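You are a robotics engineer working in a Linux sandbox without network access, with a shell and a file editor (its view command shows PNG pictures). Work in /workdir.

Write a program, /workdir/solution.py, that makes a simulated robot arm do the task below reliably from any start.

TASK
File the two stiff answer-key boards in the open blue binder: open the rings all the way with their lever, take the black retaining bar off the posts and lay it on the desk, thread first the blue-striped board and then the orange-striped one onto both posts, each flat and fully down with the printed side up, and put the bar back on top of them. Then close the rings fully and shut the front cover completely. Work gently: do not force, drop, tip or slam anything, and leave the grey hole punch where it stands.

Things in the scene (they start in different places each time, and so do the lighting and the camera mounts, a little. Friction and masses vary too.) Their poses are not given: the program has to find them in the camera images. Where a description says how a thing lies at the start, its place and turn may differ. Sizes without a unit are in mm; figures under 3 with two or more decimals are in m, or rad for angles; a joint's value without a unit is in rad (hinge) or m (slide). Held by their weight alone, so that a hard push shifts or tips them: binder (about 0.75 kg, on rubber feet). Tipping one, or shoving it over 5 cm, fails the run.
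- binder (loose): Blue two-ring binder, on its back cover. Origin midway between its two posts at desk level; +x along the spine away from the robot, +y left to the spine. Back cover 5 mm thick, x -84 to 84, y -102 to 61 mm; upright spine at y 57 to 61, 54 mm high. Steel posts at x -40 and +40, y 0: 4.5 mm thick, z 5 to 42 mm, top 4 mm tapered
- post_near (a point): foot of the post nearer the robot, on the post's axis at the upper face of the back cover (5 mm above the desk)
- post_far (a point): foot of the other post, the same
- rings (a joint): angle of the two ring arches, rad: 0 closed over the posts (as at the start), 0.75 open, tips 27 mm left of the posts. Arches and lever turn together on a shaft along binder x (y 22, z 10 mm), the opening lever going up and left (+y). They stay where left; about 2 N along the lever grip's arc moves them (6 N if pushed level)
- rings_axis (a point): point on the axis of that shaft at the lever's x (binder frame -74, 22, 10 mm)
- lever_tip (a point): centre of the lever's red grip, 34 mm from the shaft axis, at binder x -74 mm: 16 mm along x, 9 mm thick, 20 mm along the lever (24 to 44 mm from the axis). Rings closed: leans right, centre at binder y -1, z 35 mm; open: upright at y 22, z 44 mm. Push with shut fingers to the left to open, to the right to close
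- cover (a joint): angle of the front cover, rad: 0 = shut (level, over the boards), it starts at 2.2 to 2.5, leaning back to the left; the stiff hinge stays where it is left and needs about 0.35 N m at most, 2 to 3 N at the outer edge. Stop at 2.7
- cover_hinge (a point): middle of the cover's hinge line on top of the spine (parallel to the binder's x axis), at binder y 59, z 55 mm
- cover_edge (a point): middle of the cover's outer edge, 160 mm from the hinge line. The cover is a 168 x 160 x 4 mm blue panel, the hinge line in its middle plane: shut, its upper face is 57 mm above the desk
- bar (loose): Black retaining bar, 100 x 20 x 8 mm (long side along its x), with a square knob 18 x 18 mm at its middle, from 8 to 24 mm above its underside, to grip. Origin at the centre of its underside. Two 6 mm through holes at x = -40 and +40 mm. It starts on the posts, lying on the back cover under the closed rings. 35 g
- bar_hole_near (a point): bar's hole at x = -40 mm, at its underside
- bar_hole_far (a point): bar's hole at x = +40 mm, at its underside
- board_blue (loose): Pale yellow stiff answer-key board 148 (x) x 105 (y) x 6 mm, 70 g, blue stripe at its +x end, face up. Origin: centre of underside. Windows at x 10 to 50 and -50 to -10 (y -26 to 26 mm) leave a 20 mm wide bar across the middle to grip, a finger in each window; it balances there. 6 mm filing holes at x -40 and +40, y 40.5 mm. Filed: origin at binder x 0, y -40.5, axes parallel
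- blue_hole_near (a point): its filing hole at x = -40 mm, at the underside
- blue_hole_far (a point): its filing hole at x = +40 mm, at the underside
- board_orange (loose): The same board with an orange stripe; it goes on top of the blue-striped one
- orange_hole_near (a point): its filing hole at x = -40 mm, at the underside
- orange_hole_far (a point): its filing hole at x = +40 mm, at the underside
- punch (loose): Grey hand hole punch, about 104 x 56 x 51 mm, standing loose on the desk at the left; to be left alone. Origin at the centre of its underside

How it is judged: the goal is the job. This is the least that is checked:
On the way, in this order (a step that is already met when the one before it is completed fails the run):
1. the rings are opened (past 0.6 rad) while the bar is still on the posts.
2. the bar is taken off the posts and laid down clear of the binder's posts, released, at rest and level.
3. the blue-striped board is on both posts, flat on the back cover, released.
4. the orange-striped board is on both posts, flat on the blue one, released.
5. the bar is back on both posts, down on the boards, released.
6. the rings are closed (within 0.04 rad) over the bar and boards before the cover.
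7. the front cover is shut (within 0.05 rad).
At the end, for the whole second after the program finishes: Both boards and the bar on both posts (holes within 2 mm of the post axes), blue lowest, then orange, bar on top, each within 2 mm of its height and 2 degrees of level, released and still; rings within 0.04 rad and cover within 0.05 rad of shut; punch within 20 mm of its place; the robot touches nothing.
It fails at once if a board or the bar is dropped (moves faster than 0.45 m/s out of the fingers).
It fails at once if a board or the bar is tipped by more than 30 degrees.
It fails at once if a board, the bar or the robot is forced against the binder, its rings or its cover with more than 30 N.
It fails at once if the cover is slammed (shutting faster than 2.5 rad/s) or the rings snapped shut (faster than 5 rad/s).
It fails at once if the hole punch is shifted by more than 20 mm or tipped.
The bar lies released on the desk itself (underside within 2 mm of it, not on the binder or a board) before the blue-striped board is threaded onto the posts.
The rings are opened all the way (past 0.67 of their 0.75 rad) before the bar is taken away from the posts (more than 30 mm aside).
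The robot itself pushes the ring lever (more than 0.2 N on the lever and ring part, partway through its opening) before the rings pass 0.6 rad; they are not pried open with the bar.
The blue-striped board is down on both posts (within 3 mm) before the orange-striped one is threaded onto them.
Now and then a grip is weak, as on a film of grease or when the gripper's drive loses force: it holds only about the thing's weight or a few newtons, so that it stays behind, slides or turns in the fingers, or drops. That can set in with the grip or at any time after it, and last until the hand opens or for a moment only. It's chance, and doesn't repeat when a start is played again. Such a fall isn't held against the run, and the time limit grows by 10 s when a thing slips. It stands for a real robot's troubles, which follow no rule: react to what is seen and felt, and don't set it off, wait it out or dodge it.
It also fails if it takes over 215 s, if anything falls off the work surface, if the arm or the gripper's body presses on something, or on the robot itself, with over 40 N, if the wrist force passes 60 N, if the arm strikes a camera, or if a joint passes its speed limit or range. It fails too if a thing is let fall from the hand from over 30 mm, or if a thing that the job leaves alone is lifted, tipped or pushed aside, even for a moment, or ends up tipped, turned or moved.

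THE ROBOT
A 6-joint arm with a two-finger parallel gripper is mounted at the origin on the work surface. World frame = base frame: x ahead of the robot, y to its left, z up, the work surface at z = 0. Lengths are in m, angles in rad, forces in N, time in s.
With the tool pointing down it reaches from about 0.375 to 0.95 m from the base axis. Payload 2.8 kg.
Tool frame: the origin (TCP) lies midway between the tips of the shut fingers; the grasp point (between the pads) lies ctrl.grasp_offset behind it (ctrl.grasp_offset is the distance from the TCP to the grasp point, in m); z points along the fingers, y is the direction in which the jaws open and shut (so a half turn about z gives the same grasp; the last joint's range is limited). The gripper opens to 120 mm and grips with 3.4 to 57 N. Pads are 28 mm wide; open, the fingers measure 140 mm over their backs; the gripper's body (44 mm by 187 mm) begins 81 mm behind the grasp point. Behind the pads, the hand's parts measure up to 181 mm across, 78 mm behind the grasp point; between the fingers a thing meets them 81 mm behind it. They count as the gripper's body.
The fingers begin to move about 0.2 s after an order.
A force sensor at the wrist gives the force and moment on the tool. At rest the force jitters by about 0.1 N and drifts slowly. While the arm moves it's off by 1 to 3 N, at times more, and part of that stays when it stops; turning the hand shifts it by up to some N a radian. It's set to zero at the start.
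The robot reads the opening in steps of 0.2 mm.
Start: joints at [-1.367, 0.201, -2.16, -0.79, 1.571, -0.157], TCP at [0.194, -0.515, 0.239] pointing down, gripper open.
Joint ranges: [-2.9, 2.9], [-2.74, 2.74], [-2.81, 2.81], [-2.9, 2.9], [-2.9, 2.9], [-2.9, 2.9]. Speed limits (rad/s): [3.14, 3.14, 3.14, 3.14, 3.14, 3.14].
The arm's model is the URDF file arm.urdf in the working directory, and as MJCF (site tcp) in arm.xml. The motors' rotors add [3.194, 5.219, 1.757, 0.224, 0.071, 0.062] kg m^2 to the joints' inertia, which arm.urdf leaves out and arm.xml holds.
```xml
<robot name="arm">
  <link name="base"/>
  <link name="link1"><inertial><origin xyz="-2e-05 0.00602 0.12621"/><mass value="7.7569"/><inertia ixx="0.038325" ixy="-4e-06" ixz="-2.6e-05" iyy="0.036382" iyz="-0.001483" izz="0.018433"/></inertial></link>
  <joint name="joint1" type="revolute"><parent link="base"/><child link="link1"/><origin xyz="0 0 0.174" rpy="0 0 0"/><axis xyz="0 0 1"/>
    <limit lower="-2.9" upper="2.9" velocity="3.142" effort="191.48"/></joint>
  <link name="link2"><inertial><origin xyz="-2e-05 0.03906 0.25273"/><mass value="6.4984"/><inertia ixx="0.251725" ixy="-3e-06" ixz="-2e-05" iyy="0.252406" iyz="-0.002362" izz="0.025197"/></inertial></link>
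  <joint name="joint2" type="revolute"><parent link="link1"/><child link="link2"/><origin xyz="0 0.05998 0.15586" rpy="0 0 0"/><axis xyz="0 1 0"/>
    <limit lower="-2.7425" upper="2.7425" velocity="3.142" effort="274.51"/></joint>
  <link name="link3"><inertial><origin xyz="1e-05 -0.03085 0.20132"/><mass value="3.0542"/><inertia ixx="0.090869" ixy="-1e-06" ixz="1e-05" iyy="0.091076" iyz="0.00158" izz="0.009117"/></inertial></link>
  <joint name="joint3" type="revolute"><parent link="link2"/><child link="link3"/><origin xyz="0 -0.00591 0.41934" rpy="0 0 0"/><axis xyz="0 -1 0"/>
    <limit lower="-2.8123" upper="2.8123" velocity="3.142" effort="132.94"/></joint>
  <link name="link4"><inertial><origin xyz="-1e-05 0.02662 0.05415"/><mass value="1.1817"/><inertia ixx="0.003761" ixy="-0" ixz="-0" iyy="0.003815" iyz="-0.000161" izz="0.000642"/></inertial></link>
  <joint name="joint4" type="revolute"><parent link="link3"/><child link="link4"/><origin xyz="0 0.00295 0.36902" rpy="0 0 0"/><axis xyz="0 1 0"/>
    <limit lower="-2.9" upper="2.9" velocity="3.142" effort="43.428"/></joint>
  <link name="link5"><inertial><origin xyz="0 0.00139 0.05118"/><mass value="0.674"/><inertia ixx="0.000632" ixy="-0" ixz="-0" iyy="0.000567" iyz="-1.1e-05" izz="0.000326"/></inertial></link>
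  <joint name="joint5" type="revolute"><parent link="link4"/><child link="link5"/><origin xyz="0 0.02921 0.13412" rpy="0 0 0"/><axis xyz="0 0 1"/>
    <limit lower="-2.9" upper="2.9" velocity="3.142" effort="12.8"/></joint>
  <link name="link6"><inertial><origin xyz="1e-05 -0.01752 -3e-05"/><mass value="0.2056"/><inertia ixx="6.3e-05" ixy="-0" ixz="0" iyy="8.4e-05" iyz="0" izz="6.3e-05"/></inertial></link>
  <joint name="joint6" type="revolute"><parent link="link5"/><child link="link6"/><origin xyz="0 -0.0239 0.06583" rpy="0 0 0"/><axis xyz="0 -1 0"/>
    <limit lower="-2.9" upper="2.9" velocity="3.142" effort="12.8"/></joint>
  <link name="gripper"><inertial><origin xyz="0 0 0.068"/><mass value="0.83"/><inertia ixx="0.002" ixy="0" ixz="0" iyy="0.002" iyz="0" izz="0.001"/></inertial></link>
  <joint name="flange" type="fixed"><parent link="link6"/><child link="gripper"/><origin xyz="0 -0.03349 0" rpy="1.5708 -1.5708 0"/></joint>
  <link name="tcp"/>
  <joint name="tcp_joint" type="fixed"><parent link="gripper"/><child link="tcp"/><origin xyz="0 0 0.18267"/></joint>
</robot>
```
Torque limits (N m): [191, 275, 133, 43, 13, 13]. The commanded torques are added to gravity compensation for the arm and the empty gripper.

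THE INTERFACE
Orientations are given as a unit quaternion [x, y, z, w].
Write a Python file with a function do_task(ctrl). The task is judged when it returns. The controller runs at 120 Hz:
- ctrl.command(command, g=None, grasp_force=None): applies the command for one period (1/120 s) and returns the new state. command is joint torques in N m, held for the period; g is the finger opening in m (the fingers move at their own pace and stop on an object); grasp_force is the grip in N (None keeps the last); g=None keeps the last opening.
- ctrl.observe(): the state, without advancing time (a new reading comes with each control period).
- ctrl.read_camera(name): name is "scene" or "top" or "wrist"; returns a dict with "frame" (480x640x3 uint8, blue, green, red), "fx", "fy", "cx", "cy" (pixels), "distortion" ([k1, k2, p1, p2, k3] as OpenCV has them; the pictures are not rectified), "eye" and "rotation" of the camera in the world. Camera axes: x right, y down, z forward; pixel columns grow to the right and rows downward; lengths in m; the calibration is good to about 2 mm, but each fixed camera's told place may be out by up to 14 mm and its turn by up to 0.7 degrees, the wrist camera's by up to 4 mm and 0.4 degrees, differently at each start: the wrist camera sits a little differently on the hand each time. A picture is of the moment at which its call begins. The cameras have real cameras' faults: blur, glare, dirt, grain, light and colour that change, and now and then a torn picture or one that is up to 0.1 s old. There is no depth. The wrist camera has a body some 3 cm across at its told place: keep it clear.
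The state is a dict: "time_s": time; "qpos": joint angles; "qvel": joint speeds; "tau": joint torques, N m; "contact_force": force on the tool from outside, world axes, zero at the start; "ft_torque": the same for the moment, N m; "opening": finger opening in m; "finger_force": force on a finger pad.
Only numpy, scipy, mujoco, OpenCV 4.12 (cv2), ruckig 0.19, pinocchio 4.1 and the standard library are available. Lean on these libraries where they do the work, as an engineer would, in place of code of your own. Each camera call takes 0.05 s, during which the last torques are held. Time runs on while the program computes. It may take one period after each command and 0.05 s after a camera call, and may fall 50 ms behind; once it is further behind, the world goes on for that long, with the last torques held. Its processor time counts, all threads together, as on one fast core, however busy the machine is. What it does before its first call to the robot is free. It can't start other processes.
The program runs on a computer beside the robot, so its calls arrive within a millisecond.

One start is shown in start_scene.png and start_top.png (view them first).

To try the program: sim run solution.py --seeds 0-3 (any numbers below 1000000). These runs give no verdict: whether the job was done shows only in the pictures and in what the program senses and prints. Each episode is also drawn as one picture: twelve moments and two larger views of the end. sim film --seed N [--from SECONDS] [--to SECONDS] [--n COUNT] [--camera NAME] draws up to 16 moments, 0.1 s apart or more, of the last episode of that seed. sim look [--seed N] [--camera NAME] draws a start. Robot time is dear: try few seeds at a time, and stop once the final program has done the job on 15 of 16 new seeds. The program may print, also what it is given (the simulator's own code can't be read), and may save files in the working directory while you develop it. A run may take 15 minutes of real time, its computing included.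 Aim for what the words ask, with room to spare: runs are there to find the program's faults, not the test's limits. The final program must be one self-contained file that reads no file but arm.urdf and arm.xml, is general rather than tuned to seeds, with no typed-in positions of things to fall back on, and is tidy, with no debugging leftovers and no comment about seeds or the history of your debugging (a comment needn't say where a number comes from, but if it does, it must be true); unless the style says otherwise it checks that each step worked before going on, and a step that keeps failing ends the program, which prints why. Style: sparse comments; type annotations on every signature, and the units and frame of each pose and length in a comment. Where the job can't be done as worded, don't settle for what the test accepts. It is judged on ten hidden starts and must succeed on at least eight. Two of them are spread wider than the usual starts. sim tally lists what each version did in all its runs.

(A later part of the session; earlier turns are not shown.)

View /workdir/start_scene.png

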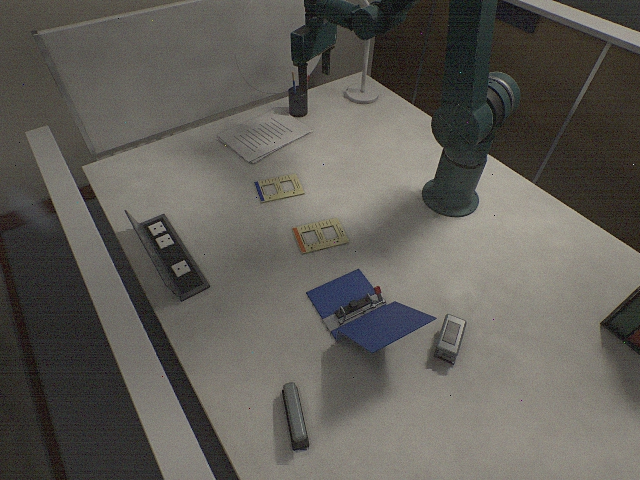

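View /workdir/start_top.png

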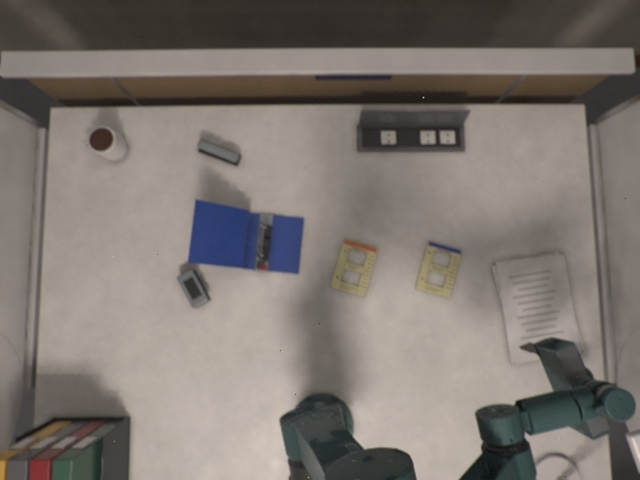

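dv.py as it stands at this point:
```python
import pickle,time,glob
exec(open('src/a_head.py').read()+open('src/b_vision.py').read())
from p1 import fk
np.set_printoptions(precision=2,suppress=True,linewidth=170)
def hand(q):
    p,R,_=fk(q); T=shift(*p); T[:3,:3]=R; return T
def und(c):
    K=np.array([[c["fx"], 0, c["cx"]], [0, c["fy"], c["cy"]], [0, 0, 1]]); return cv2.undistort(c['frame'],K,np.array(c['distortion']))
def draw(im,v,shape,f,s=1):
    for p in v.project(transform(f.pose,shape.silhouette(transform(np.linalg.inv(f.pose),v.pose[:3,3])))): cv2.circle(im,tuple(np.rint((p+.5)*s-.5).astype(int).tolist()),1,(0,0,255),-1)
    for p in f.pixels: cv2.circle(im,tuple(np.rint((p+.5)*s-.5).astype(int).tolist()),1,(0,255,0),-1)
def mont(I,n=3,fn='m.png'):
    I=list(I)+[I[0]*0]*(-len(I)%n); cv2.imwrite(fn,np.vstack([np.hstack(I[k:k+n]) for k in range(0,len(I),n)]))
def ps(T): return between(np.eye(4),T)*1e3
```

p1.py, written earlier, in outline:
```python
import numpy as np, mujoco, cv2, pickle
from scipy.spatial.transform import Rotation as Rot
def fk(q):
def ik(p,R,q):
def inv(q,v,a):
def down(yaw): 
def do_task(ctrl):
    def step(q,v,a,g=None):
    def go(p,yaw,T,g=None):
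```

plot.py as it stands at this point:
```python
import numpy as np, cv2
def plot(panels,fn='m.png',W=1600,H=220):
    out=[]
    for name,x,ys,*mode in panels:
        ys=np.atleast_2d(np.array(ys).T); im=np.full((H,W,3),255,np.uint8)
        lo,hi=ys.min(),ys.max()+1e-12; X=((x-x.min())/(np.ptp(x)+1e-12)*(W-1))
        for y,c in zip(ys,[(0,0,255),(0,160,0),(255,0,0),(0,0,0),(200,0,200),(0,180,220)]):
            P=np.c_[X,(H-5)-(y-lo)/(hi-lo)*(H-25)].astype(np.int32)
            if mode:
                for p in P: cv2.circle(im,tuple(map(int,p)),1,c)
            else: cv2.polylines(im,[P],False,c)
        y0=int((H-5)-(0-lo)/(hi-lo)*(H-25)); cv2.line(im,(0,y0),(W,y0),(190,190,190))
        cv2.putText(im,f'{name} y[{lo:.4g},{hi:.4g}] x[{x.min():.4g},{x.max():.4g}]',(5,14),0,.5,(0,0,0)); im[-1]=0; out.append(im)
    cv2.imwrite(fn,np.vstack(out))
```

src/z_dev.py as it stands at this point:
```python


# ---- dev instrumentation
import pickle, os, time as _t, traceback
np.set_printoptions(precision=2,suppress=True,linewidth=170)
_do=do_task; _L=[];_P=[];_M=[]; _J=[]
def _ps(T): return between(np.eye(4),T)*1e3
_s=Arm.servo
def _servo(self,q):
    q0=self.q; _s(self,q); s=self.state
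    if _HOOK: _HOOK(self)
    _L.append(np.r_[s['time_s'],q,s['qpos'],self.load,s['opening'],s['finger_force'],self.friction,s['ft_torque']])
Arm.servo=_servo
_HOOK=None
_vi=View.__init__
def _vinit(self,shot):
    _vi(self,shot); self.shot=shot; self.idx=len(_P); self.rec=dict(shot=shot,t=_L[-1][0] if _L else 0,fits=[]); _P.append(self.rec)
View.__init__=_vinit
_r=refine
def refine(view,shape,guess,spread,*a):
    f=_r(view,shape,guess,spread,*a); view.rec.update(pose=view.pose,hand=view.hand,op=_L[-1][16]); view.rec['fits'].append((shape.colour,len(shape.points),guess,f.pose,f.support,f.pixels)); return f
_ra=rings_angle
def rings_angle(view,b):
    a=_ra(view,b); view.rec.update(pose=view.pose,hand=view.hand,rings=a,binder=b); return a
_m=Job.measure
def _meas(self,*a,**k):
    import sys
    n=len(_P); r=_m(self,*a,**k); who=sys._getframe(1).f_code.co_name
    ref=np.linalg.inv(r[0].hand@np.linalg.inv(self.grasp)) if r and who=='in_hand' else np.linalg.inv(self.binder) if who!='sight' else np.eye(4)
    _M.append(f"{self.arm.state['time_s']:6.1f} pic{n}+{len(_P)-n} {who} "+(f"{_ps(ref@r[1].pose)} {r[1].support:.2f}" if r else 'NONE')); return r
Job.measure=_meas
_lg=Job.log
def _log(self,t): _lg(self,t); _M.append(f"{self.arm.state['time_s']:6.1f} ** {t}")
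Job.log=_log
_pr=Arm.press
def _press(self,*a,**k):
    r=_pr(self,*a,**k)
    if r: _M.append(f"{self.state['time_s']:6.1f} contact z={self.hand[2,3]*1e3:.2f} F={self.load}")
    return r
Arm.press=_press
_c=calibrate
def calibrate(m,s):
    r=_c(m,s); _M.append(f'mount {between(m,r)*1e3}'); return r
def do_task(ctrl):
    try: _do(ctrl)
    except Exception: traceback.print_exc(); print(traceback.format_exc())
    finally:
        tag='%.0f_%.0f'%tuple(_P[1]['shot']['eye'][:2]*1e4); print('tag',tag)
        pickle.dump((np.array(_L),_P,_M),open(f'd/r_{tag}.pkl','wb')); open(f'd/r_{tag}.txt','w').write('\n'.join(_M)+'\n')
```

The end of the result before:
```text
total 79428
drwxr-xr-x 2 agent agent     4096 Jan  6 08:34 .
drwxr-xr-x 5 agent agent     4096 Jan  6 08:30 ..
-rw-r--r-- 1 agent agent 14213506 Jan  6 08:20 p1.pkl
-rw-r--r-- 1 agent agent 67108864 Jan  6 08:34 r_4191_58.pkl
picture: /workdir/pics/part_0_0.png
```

```bash
cd /workdir; python3 - <<'E'
import pickle,cv2,numpy as np
u=pickle._Unpickler(open('d/r_4191_58.pkl','rb'))
try: u.load()
except Exception as e: print(e)
o=list(u.memo.values())
L=[x for x in o if isinstance(x,np.ndarray) and x.ndim==2 and len(x)>5000][0]
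P=[x for x in o if isinstance(x,dict) and 'shot' in x]
for p in P: p['shot']['frame']=cv2.imencode('.png',p['shot']['frame'])[1]
print(L.shape,len(P)); pickle.dump((L,P,[]),open('d/r0.pkl','wb'))
s=open('src/z_dev.py').read()
s=s.replace("        pickle.dump((np.array(_L)","        for p in _P: p['shot']['frame']=cv2.imencode('.jpg',p['shot']['frame'],[1,97,cv2.IMWRITE_JPEG_SAMPLING_FACTOR,cv2.IMWRITE_JPEG_SAMPLING_FACTOR_444])[1]\n        pickle.dump((np.array(_L)")
open('src/z_dev.py','w').write(s)
E
rm d/r_4191_58.pkl
cat > show.py <<'E'
import sys
from dv import *
def load(f):
    L,P,M=pickle.load(open(f,'rb'))
    for p in P: p['shot']['frame']=cv2.imdecode(p['shot']['frame'],1)
    return L,P,M
def view(p):
    v=View(p['shot']); v.pose=p['pose']; v.hand=p['hand']; v.hide_gripper(p.get('op',0)); return v
SH={len(s.points):s for s in (BOARD,BAR,BINDER,SHUT_COVER)}
if __name__=='__main__':
    L,P,M=load(sys.argv[1]); I=[]
    if len(sys.argv)==2:
        for i,p in enumerate(P): print(i,round(p['t'],1),p.get('rings',''),*[(f[0],ps(f[3]),round(float(f[4]),2)) for f in p['fits'][:2]])
    else:
        for i in map(int,sys.argv[2:]):
            p=P[i]; im=und(p['shot'])
            if p['fits']:
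                v=view(p); im[v.clear<.5]//=2
            im=cv2.resize(im,None,fx=1.5,fy=1.5)
            if p['fits']:
                f=max(p['fits'],key=lambda f:f[4]); draw(im,v,SH[f[1]],Fit(f[3],0,0,f[5],0),1.5)
            cv2.putText(im,f"{i} t={p['t']:.1f}",(10,30),0,.8,(0,0,255),2); I.append(im)
        mont(I,2)
E
python3 show.py d/r0.pkl
cat > lp.py <<'E'
import sys,pickle; from p1 import *; from plot import plot
L=pickle.load(open(sys.argv[1],'rb'))[0]; out=[]
for r in sys.argv[2:]:
    a,b=map(float,r.split('-')); l=L[(L[:,0]>a)&(L[:,0]<b)]; t=l[:,0]
    p=np.array([fk(q)[0] for q in l[:,7:13]]); e=p-np.array([fk(q)[0] for q in l[:,1:7]])
    out+=[('z',t,p[:,2]*1e3),('err',t,e*1e3),('F',t,l[:,13:16]),('open,ff',t,np.c_[l[:,16]*1e3,l[:,17]])]
plot(out,'m2.png',H=200); print(L[::2000,18:24])
E
python3 lp.py d/r0.pkl 17-36 40-58
```

View /workdir/m2.png

```text

(16556, 27) 68
0 0.3 
1 0.3 
2 3.1  ('yellow', array([ 499.68, -289.72,    2.54,   -0.29,   -0.77, -234.13]), 0.94)
3 3.1  ('yellow', array([ 499.69, -289.72,    2.55,   -0.4 ,   -0.65, -234.24]), 0.93)
4 4.4  ('yellow', array([ 499.27, -289.72,    1.78,    1.51,   -1.25, -233.06]), 0.99)
5 4.4  ('yellow', array([ 499.29, -289.73,    1.78,    1.76,   -1.34, -233.17]), 0.99)
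6 6.3  ('yellow', array([ 496.89, -291.79,    2.27,    1.04,    0.5 , -235.09]), 0.91)
7 6.3  ('yellow', array([ 496.9 , -291.78,    2.27,    1.39,    0.5 , -235.15]), 0.91)
8 8.2  ('yellow', array([ 498.18, -294.53,    2.04,    5.59,    1.95, -234.43]), 1.0)
9 8.2  ('yellow', array([ 498.18, -294.52,    2.05,    5.52,    1.78, -234.29]), 1.0)
10 9.5  ('yellow', array([ 497.77, -294.46,    2.51,    3.56,    0.86, -234.18]), 0.94)
11 9.5  ('yellow', array([ 497.77, -294.45,    2.56,    3.57,    0.56, -234.05]), 0.94)
12 11.2  ('yellow', array([ 517.38, -115.63,    2.13,   -0.16,    0.38,  -14.88]), 0.95)
13 11.2  ('yellow', array([ 517.38, -115.64,    2.12,   -0.23,    0.52,  -15.09]), 0.95)
14 13.0  ('blue', array([ 588.9 ,  139.04,    1.68,   -1.16,    1.04, -113.33]), 1.0)
15 13.0  ('blue', array([ 588.89,  139.05,    1.68,   -1.18,    1.15, -113.25]), 1.0)
16 14.2  ('blue', array([ 589.76,  141.52,   -0.02,   -0.  ,    0.03, -114.1 ]), 0.99)
17 14.2  ('blue', array([ 589.77,  141.51,   -0.02,    0.01,    0.04, -114.08]), 0.99)
18 14.9  ('blue', array([ 589.79,  141.54,   -0.05,    0.02,   -0.02, -114.7 ]), 0.99)
19 14.9  ('blue', array([ 589.79,  141.54,   -0.04,    0.  ,   -0.01, -114.78]), 0.99)
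20 15.3 0.010000000000000148
21 15.3 0.010000000000000148
22 15.3 0.010000000000000148
23 23.6  ('blue', array([ 589.86,  142.24,   -0.1 ,    0.06,    0.07, -118.88]), 0.96)
24 23.6  ('blue', array([ 589.85,  142.25,   -0.11,    0.07,    0.06, -118.79]), 0.96)
25 24.0 0.7500000000000008
26 24.0 0.7500000000000008
27 24.0 0.7500000000000008
28 29.8  ('dark', array([ 589.88,  142.26,   46.5 ,    4.37,    3.15, -118.03]), 0.71)
29 29.8  ('dark', array([ 589.82,  142.26,   46.41,    4.19,    3.46, -118.39]), 0.71)
30 37.7  ('dark', array([ 764.12,   81.15,    0.23,  -58.78,   -4.15, -110.95]), 0.92) ('dark', array([ 766.95,   82.  ,    8.31, -153.48,   15.1 , -111.19]), 0.9)
31 37.7  ('dark', array([ 767.14,   83.37,    8.96,   10.03,   -3.65, -111.55]), 0.9) ('dark', array([ 766.97,   81.98,    8.24, -133.87,   20.62, -109.95]), 0.85)
32 37.7  ('dark', array([ 764.15,   81.27,    0.33,  -40.25,   -6.96, -109.38]), 0.91) ('dark', array([ 766.94,   82.13,    8.39, -143.12,    7.13, -110.  ]), 0.88)
33 39.4  ('blue', array([ 589.87,  142.3 ,   -0.02,    0.01,   -0.01, -119.65]), 0.96)
34 39.4  ('blue', array([ 589.87,  142.29,   -0.03,    0.01,   -0.02, -119.7 ]), 0.96)
35 42.0  ('yellow', array([ 499.14, -292.28,    0.47,   10.56,   -1.59, -235.2 ]), 1.0) ('yellow', array([ 499.14, -292.27,    0.47,   10.83,   -1.79, -235.19]), 1.0)
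36 42.0  ('yellow', array([ 499.13, -292.28,    0.49,    9.53,   -2.58, -235.25]), 1.0) ('yellow', array([ 499.13, -292.28,    0.49,    9.58,   -2.62, -235.25]), 1.0)
37 47.0  ('yellow', array([ 499.02, -291.94,   24.26,    5.78,   -6.39, -233.68]), 0.99)
38 47.0  ('yellow', array([ 498.91, -291.96,   24.18,    5.88,   -6.24, -233.94]), 0.99)
39 51.6  ('yellow', array([ 584.94,  101.85,   45.97,   -1.89,   -6.23, -119.24]), 0.98)
40 51.6  ('yellow', array([ 584.93,  101.84,   45.97,   -1.88,   -6.24, -119.42]), 0.98)
41 57.8  ('yellow', array([ 583.78,  103.1 ,    9.  ,   42.46,   -2.72, -112.44]), 0.49) ('yellow', array([ 591.56,  101.63,    6.58,   13.12,   -4.95, -112.41]), 0.97)
42 57.8  ('yellow', array([ 583.79,  103.2 ,    9.29,   44.73,   -2.37, -112.7 ]), 0.49) ('yellow', array([ 591.56,  101.67,    6.63,   12.92,   -5.03, -112.39]), 0.97)
43 58.4  ('blue', array([ 596.26,  141.76,   -0.08,    0.02,    0.01, -106.82]), 0.95)
44 58.4  ('blue', array([ 596.26,  141.76,   -0.08,    0.02,    0.01, -106.76]), 0.95)
45 59.2  ('yellow', array([ 591.59,  101.66,    6.67,   14.37,   -4.19, -112.84]), 0.96) ('yellow', array([ 591.59,  101.66,    6.67,   14.37,   -4.19, -112.84]), 0.96)
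46 59.2  ('yellow', array([ 591.58,  101.67,    6.64,   14.39,   -4.25, -112.72]), 0.96) ('yellow', array([ 591.58,  101.67,    6.64,   14.39,   -4.25, -112.72]), 0.96)
47 59.9  ('blue', array([ 596.25,  141.79,   -0.05,    0.01,    0.  , -106.88]), 0.96)
48 59.9  ('blue', array([ 596.25,  141.79,   -0.05,    0.01,    0.  , -106.85]), 0.96)
49 61.8  ('yellow', array([ 517.93, -113.09,    0.25,    3.15,   -3.3 ,  -15.19]), 0.98) ('yellow', array([ 517.93, -113.09,    0.25,    3.05,   -3.28,  -15.18]), 0.98)
50 61.8  ('yellow', array([ 517.95, -113.1 ,    0.26,    3.52,   -2.89,  -15.3 ]), 0.99) ('yellow', array([ 517.95, -113.1 ,    0.26,    3.14,   -2.84,  -15.28]), 0.99)
51 67.0  ('yellow', array([ 517.8 , -112.9 ,   23.99,   -1.01,   -2.03,  -13.49]), 0.99)
52 67.0  ('yellow', array([ 517.79, -112.89,   23.99,   -0.64,   -2.76,  -13.42]), 0.99)
53 70.4  ('yellow', array([ 591.81,  101.32,   46.01,   -2.08,   -8.68, -104.57]), 0.64)
54 70.4  ('yellow', array([ 591.81,  101.24,   46.  ,   -2.68,   -8.96, -104.63]), 0.64)
55 76.4  ('yellow', array([ 592.69,  101.87,   12.48,    5.11,   -5.07, -109.28]), 0.82) ('yellow', array([ 592.69,  101.88,   12.48,    4.94,   -5.  , -109.31]), 0.82)
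56 76.4  ('yellow', array([ 592.7 ,  101.87,   12.47,    4.86,   -5.02, -109.39]), 0.81) ('yellow', array([ 592.7 ,  101.88,   12.48,    4.67,   -4.92, -109.39]), 0.81)
57 76.9  ('blue', array([ 596.25,  141.74,    0.  ,   -0.04,   -0.03, -107.08]), 0.96)
58 76.9  ('blue', array([ 596.27,  141.74,    0.01,   -0.04,   -0.04, -107.13]), 0.95)
59 78.7  ('dark', array([ 767.12,   82.97,    8.78,  -44.88,    8.27, -116.77]), 0.89) ('dark', array([ 767.12,   82.97,    8.78,  -44.88,    8.27, -116.77]), 0.89)
60 78.7  ('dark', array([ 767.13,   82.99,    8.82,  -42.14,    8.16, -116.67]), 0.89) ('dark', array([ 767.13,   82.99,    8.82,  -42.14,    8.16, -116.67]), 0.89)
61 83.7  ('dark', array([ 766.82,   81.56,   14.91,    6.8 ,   -4.01, -116.97]), 0.95)
62 83.7  ('dark', array([ 766.95,   81.57,   15.06,    6.57,   -4.41, -117.09]), 0.95)
63 87.9  ('dark', array([ 764.45,   79.4 ,   -0.03,  -29.2 ,    6.62, -114.67]), 0.92) ('dark', array([ 767.45,   80.49,    9.57,  -15.59,  -10.07, -115.65]), 0.58)
64 87.9  ('dark', array([ 764.48,   79.51,    0.05,  -17.71,    5.04, -114.73]), 0.92) ('dark', array([ 767.45,   80.51,    9.3 ,  -77.66,    0.43, -116.98]), 0.82)
65 89.6  ('blue', array([ 596.26,  141.74,    0.  ,   -0.03,   -0.02, -107.11]), 0.96)
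66 89.6  ('blue', array([ 596.26,  141.73,   -0.01,   -0.02,   -0.02, -107.08]), 0.96)
67 91.3  ('dark', array([ 767.26,   80.39,    8.27, -128.46,   15.25, -115.01]), 0.9) ('dark', array([ 767.26,   80.39,    8.27, -128.46,   15.25, -115.01]), 0.9)
[[10.     17.4     8.      3.      1.      0.78  ]
 [ 8.4937 12.8783  8.194   2.8047  0.9295  0.6883]
 [ 8.5659 14.4045  8.0115  2.8867  0.8675  0.7425]
 [ 7.1887 11.434   7.7492  2.8868  0.8675  0.7106]
 [ 7.0535 13.0437  7.5308  2.8182  0.8675  0.6973]
 [ 6.4766 11.7172  8.0821  2.8578  0.8382  0.7087]
 [ 7.7866 10.9833  8.331   2.7668  0.9124  0.707 ]
 [ 6.8191 12.804   8.1585  2.8911  0.9134  0.7235]
 [ 6.1969 11.3317  7.9078  2.8907  0.9175  0.728 ]]
```

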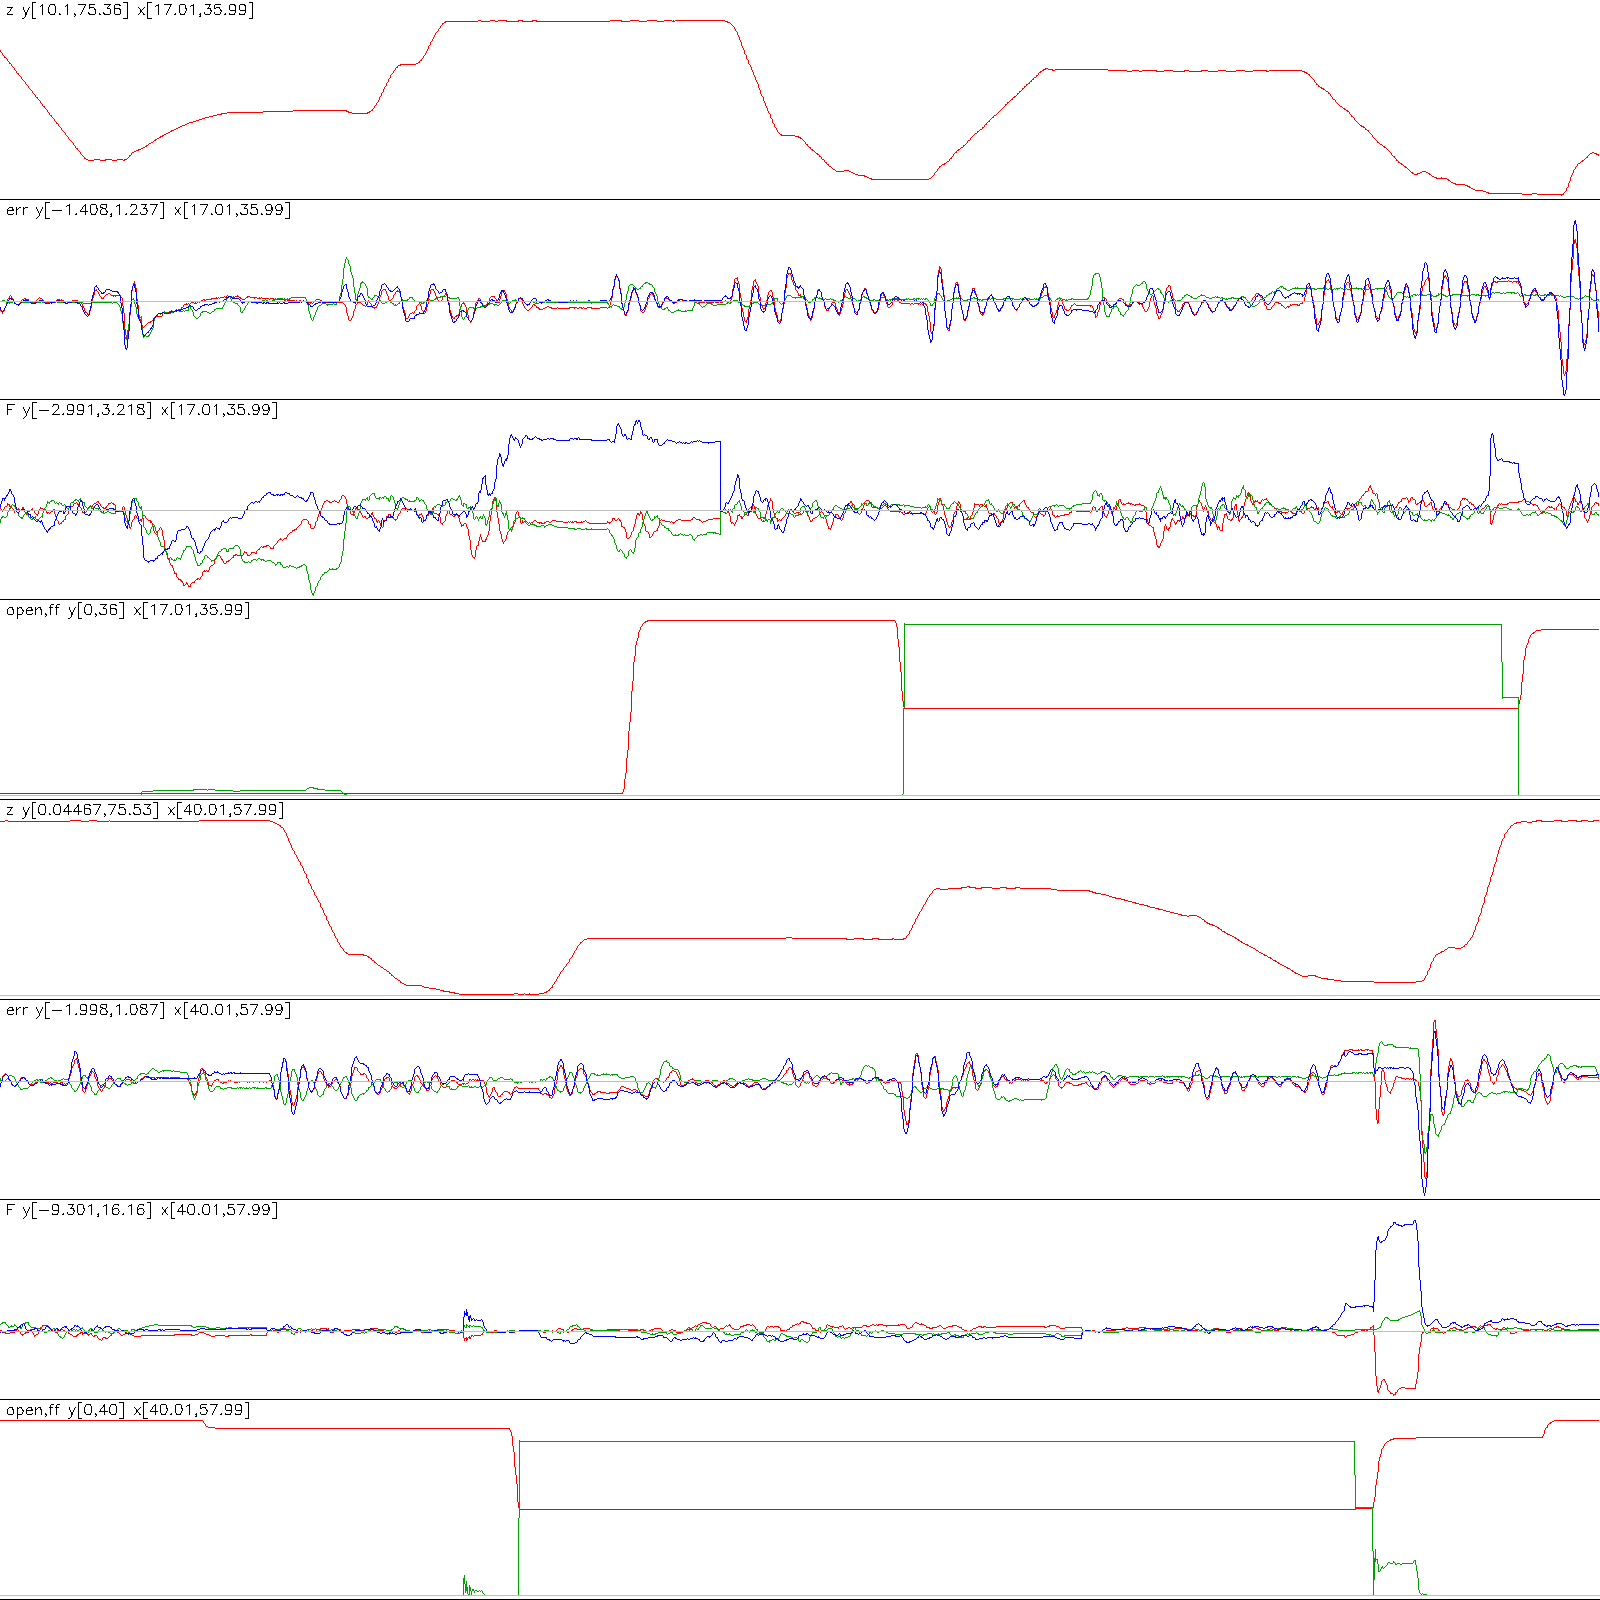

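```bash
cd /workdir; python3 show.py d/r0.pkl 28 31 59 61 53 55; python3 - <<'E'
from show import *
L,P,M=load('d/r0.pkl')
I=[]
for i,(x,y) in ((28,(110,230)),(31,(130,170)),(59,(130,170)),(61,(110,230))):
    I.append(cv2.resize(P[i]['shot']['frame'][y:y+130,x:x+300],None,fx=3,fy=3,interpolation=cv2.INTER_CUBIC))
mont(I,2,'m2.png')
for l in L[(L[:,0]>54.7)&(L[:,0]<55.7)][::6]: print(l[0],fk(l[7:13])[0][2]*1e3,l[13:16],l[16]*1e3)
for l in L[(L[:,0]>45.1)&(L[:,0]<45.7)][::6]: print(l[0],fk(l[7:13])[0][2]*1e3,l[13:16],l[16]*1e3)
E
```

View /workdir/m.png

View /workdir/m2.png

```text
54.7083 8.138270317259527 [-0.01  0.16 -0.  ] 19.599999999999998
54.7583 8.407020879988542 [0.07 0.3  0.39] 19.599999999999998
54.8083 8.145604411772783 [0.21 0.17 0.61] 19.599999999999998
54.8583 7.382409638707344 [0.09 0.08 0.18] 19.599999999999998
54.9083 6.997557085855116 [-0.07  0.16  0.1 ] 19.599999999999998
54.9583 6.8964319689822915 [-0.07  0.31  0.34] 19.599999999999998
55.0083 6.571808504029164 [-0.23  0.25  0.9 ] 19.599999999999998
55.0583 6.218578713823197 [-0.62  0.15  1.63] 19.599999999999998
55.1083 5.976929292203669 [-0.67  0.06  2.67] 19.599999999999998
55.1583 5.851986416166799 [-0.69  0.03  3.91] 19.599999999999998
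55.2083 5.901981764459302 [-0.52  0.11  3.46] 19.599999999999998
55.2583 5.861187971505561 [-0.23  0.19  3.55] 19.8
55.3083 5.871245687899041 [0.   0.21 3.61] 19.8
55.3583 5.86263468621101 [0.14 0.23 3.66] 19.8
55.4083 5.86813111183751 [0.27 0.29 3.65] 19.8
55.4583 5.7012508053825295 [0.71 0.29 2.9 ] 20.800000000000004
55.5083 5.610732178585348 [-8.97  0.34 13.78] 28.800000000000004
55.5583 5.620602824577353 [-7.13  1.23 13.1 ] 33.4
55.6083 5.628645675401112 [-7.99  1.98 13.99] 35.0
55.6583 5.62319654867241 [-9.06  1.49 15.2 ] 35.6
45.1083 1.0230631772172871 [ 0.03 -0.25 -0.1 ] 38.0
45.1583 0.5688197420598007 [-0.06 -0.29 -0.12] 38.0
45.2083 0.16466201479006792 [ 0.01 -0.24 -0.12] 38.0
45.2583 0.05567313421231401 [-1.37  0.94  3.15] 38.0
45.3083 0.06186454844300804 [-0.82  0.71  1.74] 38.0
45.3583 0.059603215525699804 [-0.62  0.64  1.58] 38.0
45.4083 0.056671419759318775 [-0.61  0.63  1.61] 38.0
45.4583 0.06836889371683585 [-0.03  0.06  0.65] 38.0
45.5083 0.28674858587279806 [-0.23 -0.18 -0.03] 38.0
45.5583 0.3947244349610246 [-0.05 -0.16 -0.09] 38.0
45.6083 0.30197899073836076 [-0.08 -0.16 -0.2 ] 38.0
45.6583 0.30174251408365826 [-0.1  -0.   -0.26] 38.0
```

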